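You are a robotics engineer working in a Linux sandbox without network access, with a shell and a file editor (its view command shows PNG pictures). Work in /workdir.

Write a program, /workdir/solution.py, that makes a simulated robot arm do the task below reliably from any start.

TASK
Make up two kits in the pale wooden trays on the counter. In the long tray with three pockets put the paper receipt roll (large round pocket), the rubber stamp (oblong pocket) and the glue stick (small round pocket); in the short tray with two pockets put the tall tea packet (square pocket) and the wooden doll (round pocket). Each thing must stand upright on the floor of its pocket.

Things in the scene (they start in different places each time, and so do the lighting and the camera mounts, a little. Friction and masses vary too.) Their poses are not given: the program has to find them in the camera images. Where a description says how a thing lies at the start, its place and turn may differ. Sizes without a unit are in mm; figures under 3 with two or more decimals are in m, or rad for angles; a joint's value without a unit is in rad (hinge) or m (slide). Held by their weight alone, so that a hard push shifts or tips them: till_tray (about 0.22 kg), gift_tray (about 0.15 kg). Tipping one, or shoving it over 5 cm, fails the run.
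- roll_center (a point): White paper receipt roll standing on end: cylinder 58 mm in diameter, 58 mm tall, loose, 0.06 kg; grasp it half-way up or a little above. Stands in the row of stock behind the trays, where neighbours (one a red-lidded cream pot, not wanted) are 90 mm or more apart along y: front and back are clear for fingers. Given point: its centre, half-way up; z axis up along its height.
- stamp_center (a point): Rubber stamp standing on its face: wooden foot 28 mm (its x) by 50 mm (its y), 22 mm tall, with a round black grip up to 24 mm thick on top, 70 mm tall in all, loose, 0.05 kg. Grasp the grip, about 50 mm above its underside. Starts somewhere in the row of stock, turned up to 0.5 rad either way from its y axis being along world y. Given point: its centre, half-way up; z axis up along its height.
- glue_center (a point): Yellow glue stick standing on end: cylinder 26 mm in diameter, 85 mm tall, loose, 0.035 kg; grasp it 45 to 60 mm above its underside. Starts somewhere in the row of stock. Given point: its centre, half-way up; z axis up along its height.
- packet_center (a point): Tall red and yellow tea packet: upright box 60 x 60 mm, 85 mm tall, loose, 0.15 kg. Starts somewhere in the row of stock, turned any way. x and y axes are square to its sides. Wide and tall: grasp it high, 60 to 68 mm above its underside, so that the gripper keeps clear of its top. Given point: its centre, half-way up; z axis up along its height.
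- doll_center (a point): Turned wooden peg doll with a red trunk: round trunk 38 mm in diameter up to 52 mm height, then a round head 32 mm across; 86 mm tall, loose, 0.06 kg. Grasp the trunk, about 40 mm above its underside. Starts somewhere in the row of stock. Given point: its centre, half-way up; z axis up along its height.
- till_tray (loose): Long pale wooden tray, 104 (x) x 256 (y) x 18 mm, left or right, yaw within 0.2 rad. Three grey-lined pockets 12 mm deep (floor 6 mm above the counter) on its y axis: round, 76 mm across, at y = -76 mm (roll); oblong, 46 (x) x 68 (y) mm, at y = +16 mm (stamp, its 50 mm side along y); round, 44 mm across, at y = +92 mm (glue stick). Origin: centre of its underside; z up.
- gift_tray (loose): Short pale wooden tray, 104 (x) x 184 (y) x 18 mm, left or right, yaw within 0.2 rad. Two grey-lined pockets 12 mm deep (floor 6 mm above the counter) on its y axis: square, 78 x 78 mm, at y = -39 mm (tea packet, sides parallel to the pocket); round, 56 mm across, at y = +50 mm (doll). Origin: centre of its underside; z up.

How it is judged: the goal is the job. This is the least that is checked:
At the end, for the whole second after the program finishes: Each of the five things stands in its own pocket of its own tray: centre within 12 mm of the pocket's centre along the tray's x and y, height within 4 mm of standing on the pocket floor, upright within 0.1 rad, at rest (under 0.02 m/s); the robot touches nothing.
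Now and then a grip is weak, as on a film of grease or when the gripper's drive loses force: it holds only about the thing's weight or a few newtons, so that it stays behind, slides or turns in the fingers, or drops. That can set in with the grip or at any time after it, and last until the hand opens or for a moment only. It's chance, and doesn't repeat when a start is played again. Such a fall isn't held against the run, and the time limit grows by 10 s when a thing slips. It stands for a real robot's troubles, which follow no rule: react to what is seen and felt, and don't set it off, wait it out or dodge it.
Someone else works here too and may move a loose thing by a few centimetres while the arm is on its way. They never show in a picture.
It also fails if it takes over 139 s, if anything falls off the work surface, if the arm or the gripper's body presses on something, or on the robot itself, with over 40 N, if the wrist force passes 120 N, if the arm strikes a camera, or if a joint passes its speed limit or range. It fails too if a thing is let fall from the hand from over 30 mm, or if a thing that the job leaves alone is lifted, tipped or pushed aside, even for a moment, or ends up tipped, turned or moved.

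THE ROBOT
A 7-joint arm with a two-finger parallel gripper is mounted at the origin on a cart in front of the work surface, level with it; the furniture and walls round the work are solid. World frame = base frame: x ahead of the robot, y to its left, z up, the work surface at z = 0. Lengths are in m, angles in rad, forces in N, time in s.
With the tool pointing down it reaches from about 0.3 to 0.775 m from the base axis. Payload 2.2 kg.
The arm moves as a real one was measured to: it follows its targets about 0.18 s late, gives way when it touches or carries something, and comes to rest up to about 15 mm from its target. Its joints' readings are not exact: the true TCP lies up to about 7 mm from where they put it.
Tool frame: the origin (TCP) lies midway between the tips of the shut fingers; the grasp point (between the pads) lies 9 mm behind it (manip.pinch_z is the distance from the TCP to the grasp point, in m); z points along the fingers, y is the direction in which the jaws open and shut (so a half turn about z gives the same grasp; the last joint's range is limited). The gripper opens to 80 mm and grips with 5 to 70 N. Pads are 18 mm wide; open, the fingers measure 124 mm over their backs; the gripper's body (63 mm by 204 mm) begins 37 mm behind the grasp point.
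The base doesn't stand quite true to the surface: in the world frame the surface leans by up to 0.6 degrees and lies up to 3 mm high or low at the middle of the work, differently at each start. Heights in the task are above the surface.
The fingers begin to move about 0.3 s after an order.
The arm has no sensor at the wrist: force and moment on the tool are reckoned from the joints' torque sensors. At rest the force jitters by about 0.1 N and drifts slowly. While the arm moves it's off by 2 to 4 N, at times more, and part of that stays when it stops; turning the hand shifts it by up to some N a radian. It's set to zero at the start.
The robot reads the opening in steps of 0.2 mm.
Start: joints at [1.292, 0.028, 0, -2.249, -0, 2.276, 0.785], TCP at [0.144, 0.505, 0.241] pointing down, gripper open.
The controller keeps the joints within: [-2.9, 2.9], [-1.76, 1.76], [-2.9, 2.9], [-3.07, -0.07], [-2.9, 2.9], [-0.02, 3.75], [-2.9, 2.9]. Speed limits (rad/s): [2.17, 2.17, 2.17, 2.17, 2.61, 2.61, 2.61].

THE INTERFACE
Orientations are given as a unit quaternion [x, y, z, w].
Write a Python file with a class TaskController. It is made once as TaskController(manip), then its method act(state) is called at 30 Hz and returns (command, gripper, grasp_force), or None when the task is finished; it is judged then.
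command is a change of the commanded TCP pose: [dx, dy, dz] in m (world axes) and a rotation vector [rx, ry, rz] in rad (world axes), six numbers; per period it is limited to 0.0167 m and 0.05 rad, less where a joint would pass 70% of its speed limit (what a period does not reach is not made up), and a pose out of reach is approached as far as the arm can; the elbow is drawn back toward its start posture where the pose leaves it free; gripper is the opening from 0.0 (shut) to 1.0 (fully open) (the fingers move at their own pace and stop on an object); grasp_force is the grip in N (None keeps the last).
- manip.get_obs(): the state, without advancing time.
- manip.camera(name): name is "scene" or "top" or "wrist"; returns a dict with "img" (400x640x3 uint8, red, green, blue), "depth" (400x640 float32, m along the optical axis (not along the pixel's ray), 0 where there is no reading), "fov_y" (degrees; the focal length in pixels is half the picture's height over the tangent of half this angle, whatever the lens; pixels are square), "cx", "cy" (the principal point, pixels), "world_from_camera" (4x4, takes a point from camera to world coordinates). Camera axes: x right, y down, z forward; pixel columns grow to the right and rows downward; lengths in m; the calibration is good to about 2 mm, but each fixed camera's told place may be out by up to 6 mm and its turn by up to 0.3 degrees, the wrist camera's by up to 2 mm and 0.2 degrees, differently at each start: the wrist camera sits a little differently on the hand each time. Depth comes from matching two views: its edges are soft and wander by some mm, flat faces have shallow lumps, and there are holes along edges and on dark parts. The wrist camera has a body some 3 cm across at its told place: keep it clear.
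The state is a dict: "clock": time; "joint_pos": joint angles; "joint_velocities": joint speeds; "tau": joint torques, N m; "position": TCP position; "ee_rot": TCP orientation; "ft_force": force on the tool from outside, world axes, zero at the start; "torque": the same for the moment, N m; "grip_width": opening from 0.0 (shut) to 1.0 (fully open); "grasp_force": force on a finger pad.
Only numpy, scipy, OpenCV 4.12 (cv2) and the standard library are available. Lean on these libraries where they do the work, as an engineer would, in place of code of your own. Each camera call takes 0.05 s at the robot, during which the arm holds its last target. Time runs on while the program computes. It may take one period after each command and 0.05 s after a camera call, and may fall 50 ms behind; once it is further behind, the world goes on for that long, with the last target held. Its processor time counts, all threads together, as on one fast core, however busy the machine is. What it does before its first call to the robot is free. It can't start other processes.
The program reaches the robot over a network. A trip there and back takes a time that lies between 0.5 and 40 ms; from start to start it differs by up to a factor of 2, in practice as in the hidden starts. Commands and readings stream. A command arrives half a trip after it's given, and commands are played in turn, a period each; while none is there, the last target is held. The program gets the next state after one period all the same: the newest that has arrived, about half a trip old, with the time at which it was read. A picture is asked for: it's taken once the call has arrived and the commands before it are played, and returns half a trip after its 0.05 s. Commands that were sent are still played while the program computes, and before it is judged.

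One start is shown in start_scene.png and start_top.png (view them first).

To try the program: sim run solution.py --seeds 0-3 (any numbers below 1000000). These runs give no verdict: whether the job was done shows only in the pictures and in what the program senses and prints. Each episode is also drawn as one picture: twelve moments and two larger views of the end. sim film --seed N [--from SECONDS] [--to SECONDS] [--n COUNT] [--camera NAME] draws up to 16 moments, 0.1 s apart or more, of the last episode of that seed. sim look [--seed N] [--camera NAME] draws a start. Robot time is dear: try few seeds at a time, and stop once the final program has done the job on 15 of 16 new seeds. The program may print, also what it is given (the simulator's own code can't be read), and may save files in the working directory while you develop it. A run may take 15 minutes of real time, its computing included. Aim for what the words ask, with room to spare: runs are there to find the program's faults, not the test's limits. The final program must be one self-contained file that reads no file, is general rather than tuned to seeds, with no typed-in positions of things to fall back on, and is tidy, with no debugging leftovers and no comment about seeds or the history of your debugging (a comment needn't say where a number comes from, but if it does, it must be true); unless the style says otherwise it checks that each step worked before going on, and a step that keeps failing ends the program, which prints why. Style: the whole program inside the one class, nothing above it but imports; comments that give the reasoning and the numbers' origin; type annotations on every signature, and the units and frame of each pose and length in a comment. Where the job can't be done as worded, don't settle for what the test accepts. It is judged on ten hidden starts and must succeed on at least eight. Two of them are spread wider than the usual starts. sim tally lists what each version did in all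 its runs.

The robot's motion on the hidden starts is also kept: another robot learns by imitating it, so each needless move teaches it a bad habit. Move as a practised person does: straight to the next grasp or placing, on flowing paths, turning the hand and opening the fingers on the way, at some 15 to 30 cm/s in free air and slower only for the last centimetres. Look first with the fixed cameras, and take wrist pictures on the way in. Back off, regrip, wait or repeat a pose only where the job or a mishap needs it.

View /workdir/start_scene.png

View /workdir/start_top.png

```bash
cd /workdir; ls -la; sim --help; sim run --help; sim look --help; sim film --help; nproc; python3 -c "import sys; print(sys.version)"; pip list 2>/dev/null
```

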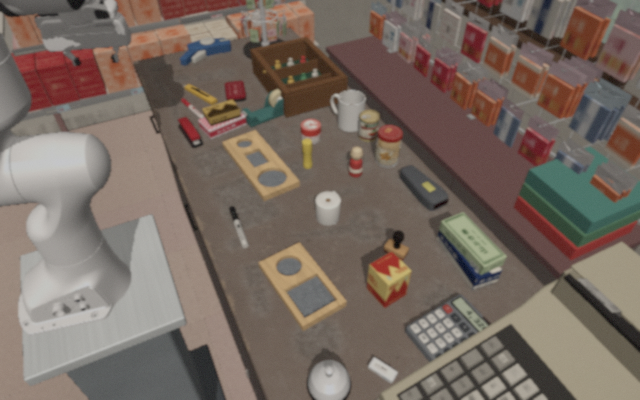

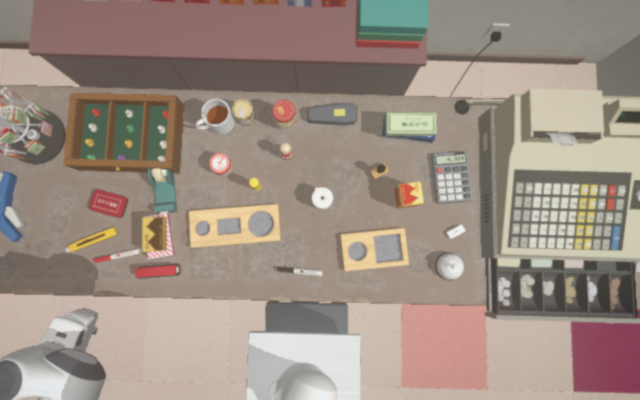

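```text
total 644
drwxr-xr-x  3 agent agent   4096 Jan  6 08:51 .
drwxr-xr-x 23 root  root    4096 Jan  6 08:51 ..
drwxr-xr-x  2 agent agent   4096 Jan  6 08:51 pics
-rw-r--r--  1 agent agent 375382 Jan  1  1970 start_scene.png
-rw-r--r--  1 agent agent 267916 Jan  1  1970 start_top.png
usage: sim [-h] {run,look,film,tally} ...

positional arguments:
  {run,look,film,tally}

options:
  -h, --help            show this help message and exit
usage: sim run [-h] [--seeds SEEDS] [--film] program

positional arguments:
  program

options:
  -h, --help     show this help message and exit
  --seeds SEEDS
  --film
usage: sim look [-h] [--seed SEED] [--camera CAMERA]

options:
  -h, --help       show this help message and exit
  --seed SEED
  --camera CAMERA
usage: sim film [-h] [--seed SEED] [--from START] [--to STOP] [--n N]
                [--camera CAMERA]

options:
  -h, --help       show this help message and exit
  --seed SEED
  --from START
  --to STOP
  --n N
  --camera CAMERA
4
3.13.15 (main, Aug  5 2026, 12:25:43) [GCC 15.3.0]
```

```bash
cd /workdir; mkdir -p data; cat > probe.py <<'E'
import numpy as np, pickle, os, time
class TaskController:
    def __init__(self, manip):
        self.m=manip
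        print([a for a in dir(manip) if not a.startswith('_')], manip.pinch_z)
    def act(self, s):
        d={n:self.m.camera(n) for n in ('scene','top','wrist')}
        d['top2']=self.m.camera('top')
        d['s']=s
        k=len([f for f in os.listdir('data') if f.startswith('p')])
        pickle.dump(d,open('data/p%d.pkl'%k,'wb'))
        print(k, s)
        for n in ('scene','top','wrist'):
            print(n,{a:b for a,b in d[n].items() if a not in('img','depth')})
        return None
E
sim run probe.py --seeds 0; python3 -c "import numpy,scipy,cv2;print(numpy.__version__,scipy.__version__,cv2.__version__)"; python3 -c "import matplotlib"; ls pics data
```

```text
seed 0: ran (1.66 s)
  peaks (forces smoothed over 0.04 s; joint_speed as a share of its limit): {'wrist_N': 0.04, 'joint_speed': 0.0}
  printed:
    ['MotionError', 'camera', 'get_obs', 'pinch_z'] 0.0088
    0 {'clock': 0.0, 'joint_pos': array([ 1.29189522e+00,  2.66483161e-02,  9.67586514e-05, -2.24794068e+00,
           -1.70888058e-07,  2.27616340e+00,  7.85409576e-01]), 'joint_velocities': array([-0.00181436, -0.00026019, -0.00145588,  0.00027212,  0.00103266,
            0.00300982,  0.00037817]), 'tau': array([-6.92824254e-02, -2.90207660e+01, -1.08143191e-02,  2.06376815e+01,
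            4.73448489e-01,  2.20318712e+00,  2.20550638e-01]), 'position': array([0.14458815, 0.50509407, 0.24203414]), 'ee_rot': array([ 7.98504097e-01,  6.01988860e-01,  6.27842192e-04, -4.74872746e-04]), 'ft_force': array([0., 0., 0.]), 'torque': array([-0.00156379, -0.00101152, -0.00235219]), 'grasp_force': 0.0, 'grip_width': 1.0002484472049689}
    scene {'fov_y': 46.30926703954407, 'cx': 315.9923984641761, 'cy': 194.5856195470218, 'world_from_camera': array([[ 0.89679012, -0.32232273,  0.3031098 ,  0.17950209],
           [-0.44162802, -0.6101797 ,  0.65775788, -0.74783835],
           [-0.02705887, -0.72373254, -0.68954987,  0.83131245],
           [ 0.        ,  0.        ,  0.        ,  1.        ]])}
    top {'fov_y': 46.36895080282621, 'cx': 314.70652402121436, 'cy': 200.3397012881666, 'world_from_camera': array([[ 0.00263111, -0.98973712,  0.14287586,  0.35776771],
           [-0.99999051, -0.00210809,  0.00381187,  0.010558  ],
           [-0.00347155, -0.14288453, -0.98973328,  1.36195875],
           [ 0.        ,  0.        ,  0.        ,  1.        ]])}
    wrist {'fov_y': 64.20398066186576, 'cx': 318.1473293540275, 'cy': 194.652377874909, 'world_from_camera': array([[ 9.61572184e-01, -2.56097779e-01, -9.89588917e-02,
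             1.66459250e-01],
           [-2.74551162e-01, -8.97947197e-01, -3.43965827e-01,
             5.80849183e-01],
           [-7.70975022e-04,  3.57917250e-01, -9.33752991e-01,
             3.33989395e-01],
           [ 0.00000000e+00,  0.00000000e+00,  0.00000000e+00,
             1.00000000e+00]])}
1 run
2.3.5 1.16.1 4.12.0
data:
p0.pkl

pics:
Traceback (most recent call last):
  File "<string>", line 1, in <module>
    import matplotlib
ModuleNotFoundError: No module named 'matplotlib'
```

```bash
cd /workdir; sim run probe.py --seeds 1-7 | grep -E "seed|^ +\[.*\]\]" | head -30; ls data pics; cat > viz.py <<'E'
import numpy as np, pickle, cv2, sys
def cloud(c):
    h,w=c['depth'].shape; f=h/2/np.tan(np.radians(c['fov_y'])/2)
    u,v=np.meshgrid(np.arange(w),np.arange(h)); d=c['depth']
    P=np.stack([(u-c['cx'])/f*d,(v-c['cy'])/f*d,d],-1); T=c['world_from_camera']
    return P@T[:3,:3].T+T[:3,3]
if __name__=='__main__':
    rows=[]
    for k in range(8):
        d=pickle.load(open(f'data/p{k}.pkl','rb')); c=d['top']
        P=cloud(c); z=np.clip((P[...,2]+0.01)/0.11,0,1)
        zi=cv2.applyColorMap((z*255).astype(np.uint8),cv2.COLORMAP_TURBO); zi[c['depth']==0]=0
        rows.append(np.hstack([cv2.resize(a[110:300,150:480],None,fx=2.4,fy=2.4,interpolation=cv2.INTER_CUBIC) for a in (c['img'][...,::-1],zi)]))
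    cv2.imwrite('a.png',np.vstack(rows[:4])); cv2.imwrite('b.png',np.vstack(rows[4:]))
E
python3 viz.py
```

View /workdir/a.png

View /workdir/b.png

```text
seed 1: ran (1.62 s)
           [ 0.        ,  0.        ,  0.        ,  1.        ]])}
           [ 0.        ,  0.        ,  0.        ,  1.        ]])}
seed 2: ran (1.64 s)
           [ 0.        ,  0.        ,  0.        ,  1.        ]])}
           [ 0.        ,  0.        ,  0.        ,  1.        ]])}
seed 3: ran (1.66 s)
           [ 0.        ,  0.        ,  0.        ,  1.        ]])}
           [ 0.        ,  0.        ,  0.        ,  1.        ]])}
seed 4: ran (1.66 s)
           [ 0.        ,  0.        ,  0.        ,  1.        ]])}
           [ 0.        ,  0.        ,  0.        ,  1.        ]])}
seed 5: ran (1.61 s)
           [ 0.        ,  0.        ,  0.        ,  1.        ]])}
           [ 0.        ,  0.        ,  0.        ,  1.        ]])}
seed 6: ran (1.66 s)
           [ 0.        ,  0.        ,  0.        ,  1.        ]])}
           [ 0.        ,  0.        ,  0.        ,  1.        ]])}
seed 7: ran (1.66 s)
           [ 0.        ,  0.        ,  0.        ,  1.        ]])}
           [ 0.        ,  0.        ,  0.        ,  1.        ]])}
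data:
p0.pkl
p1.pkl
p2.pkl
p3.pkl
p4.pkl
p5.pkl
p6.pkl
p7.pkl

pics:
```

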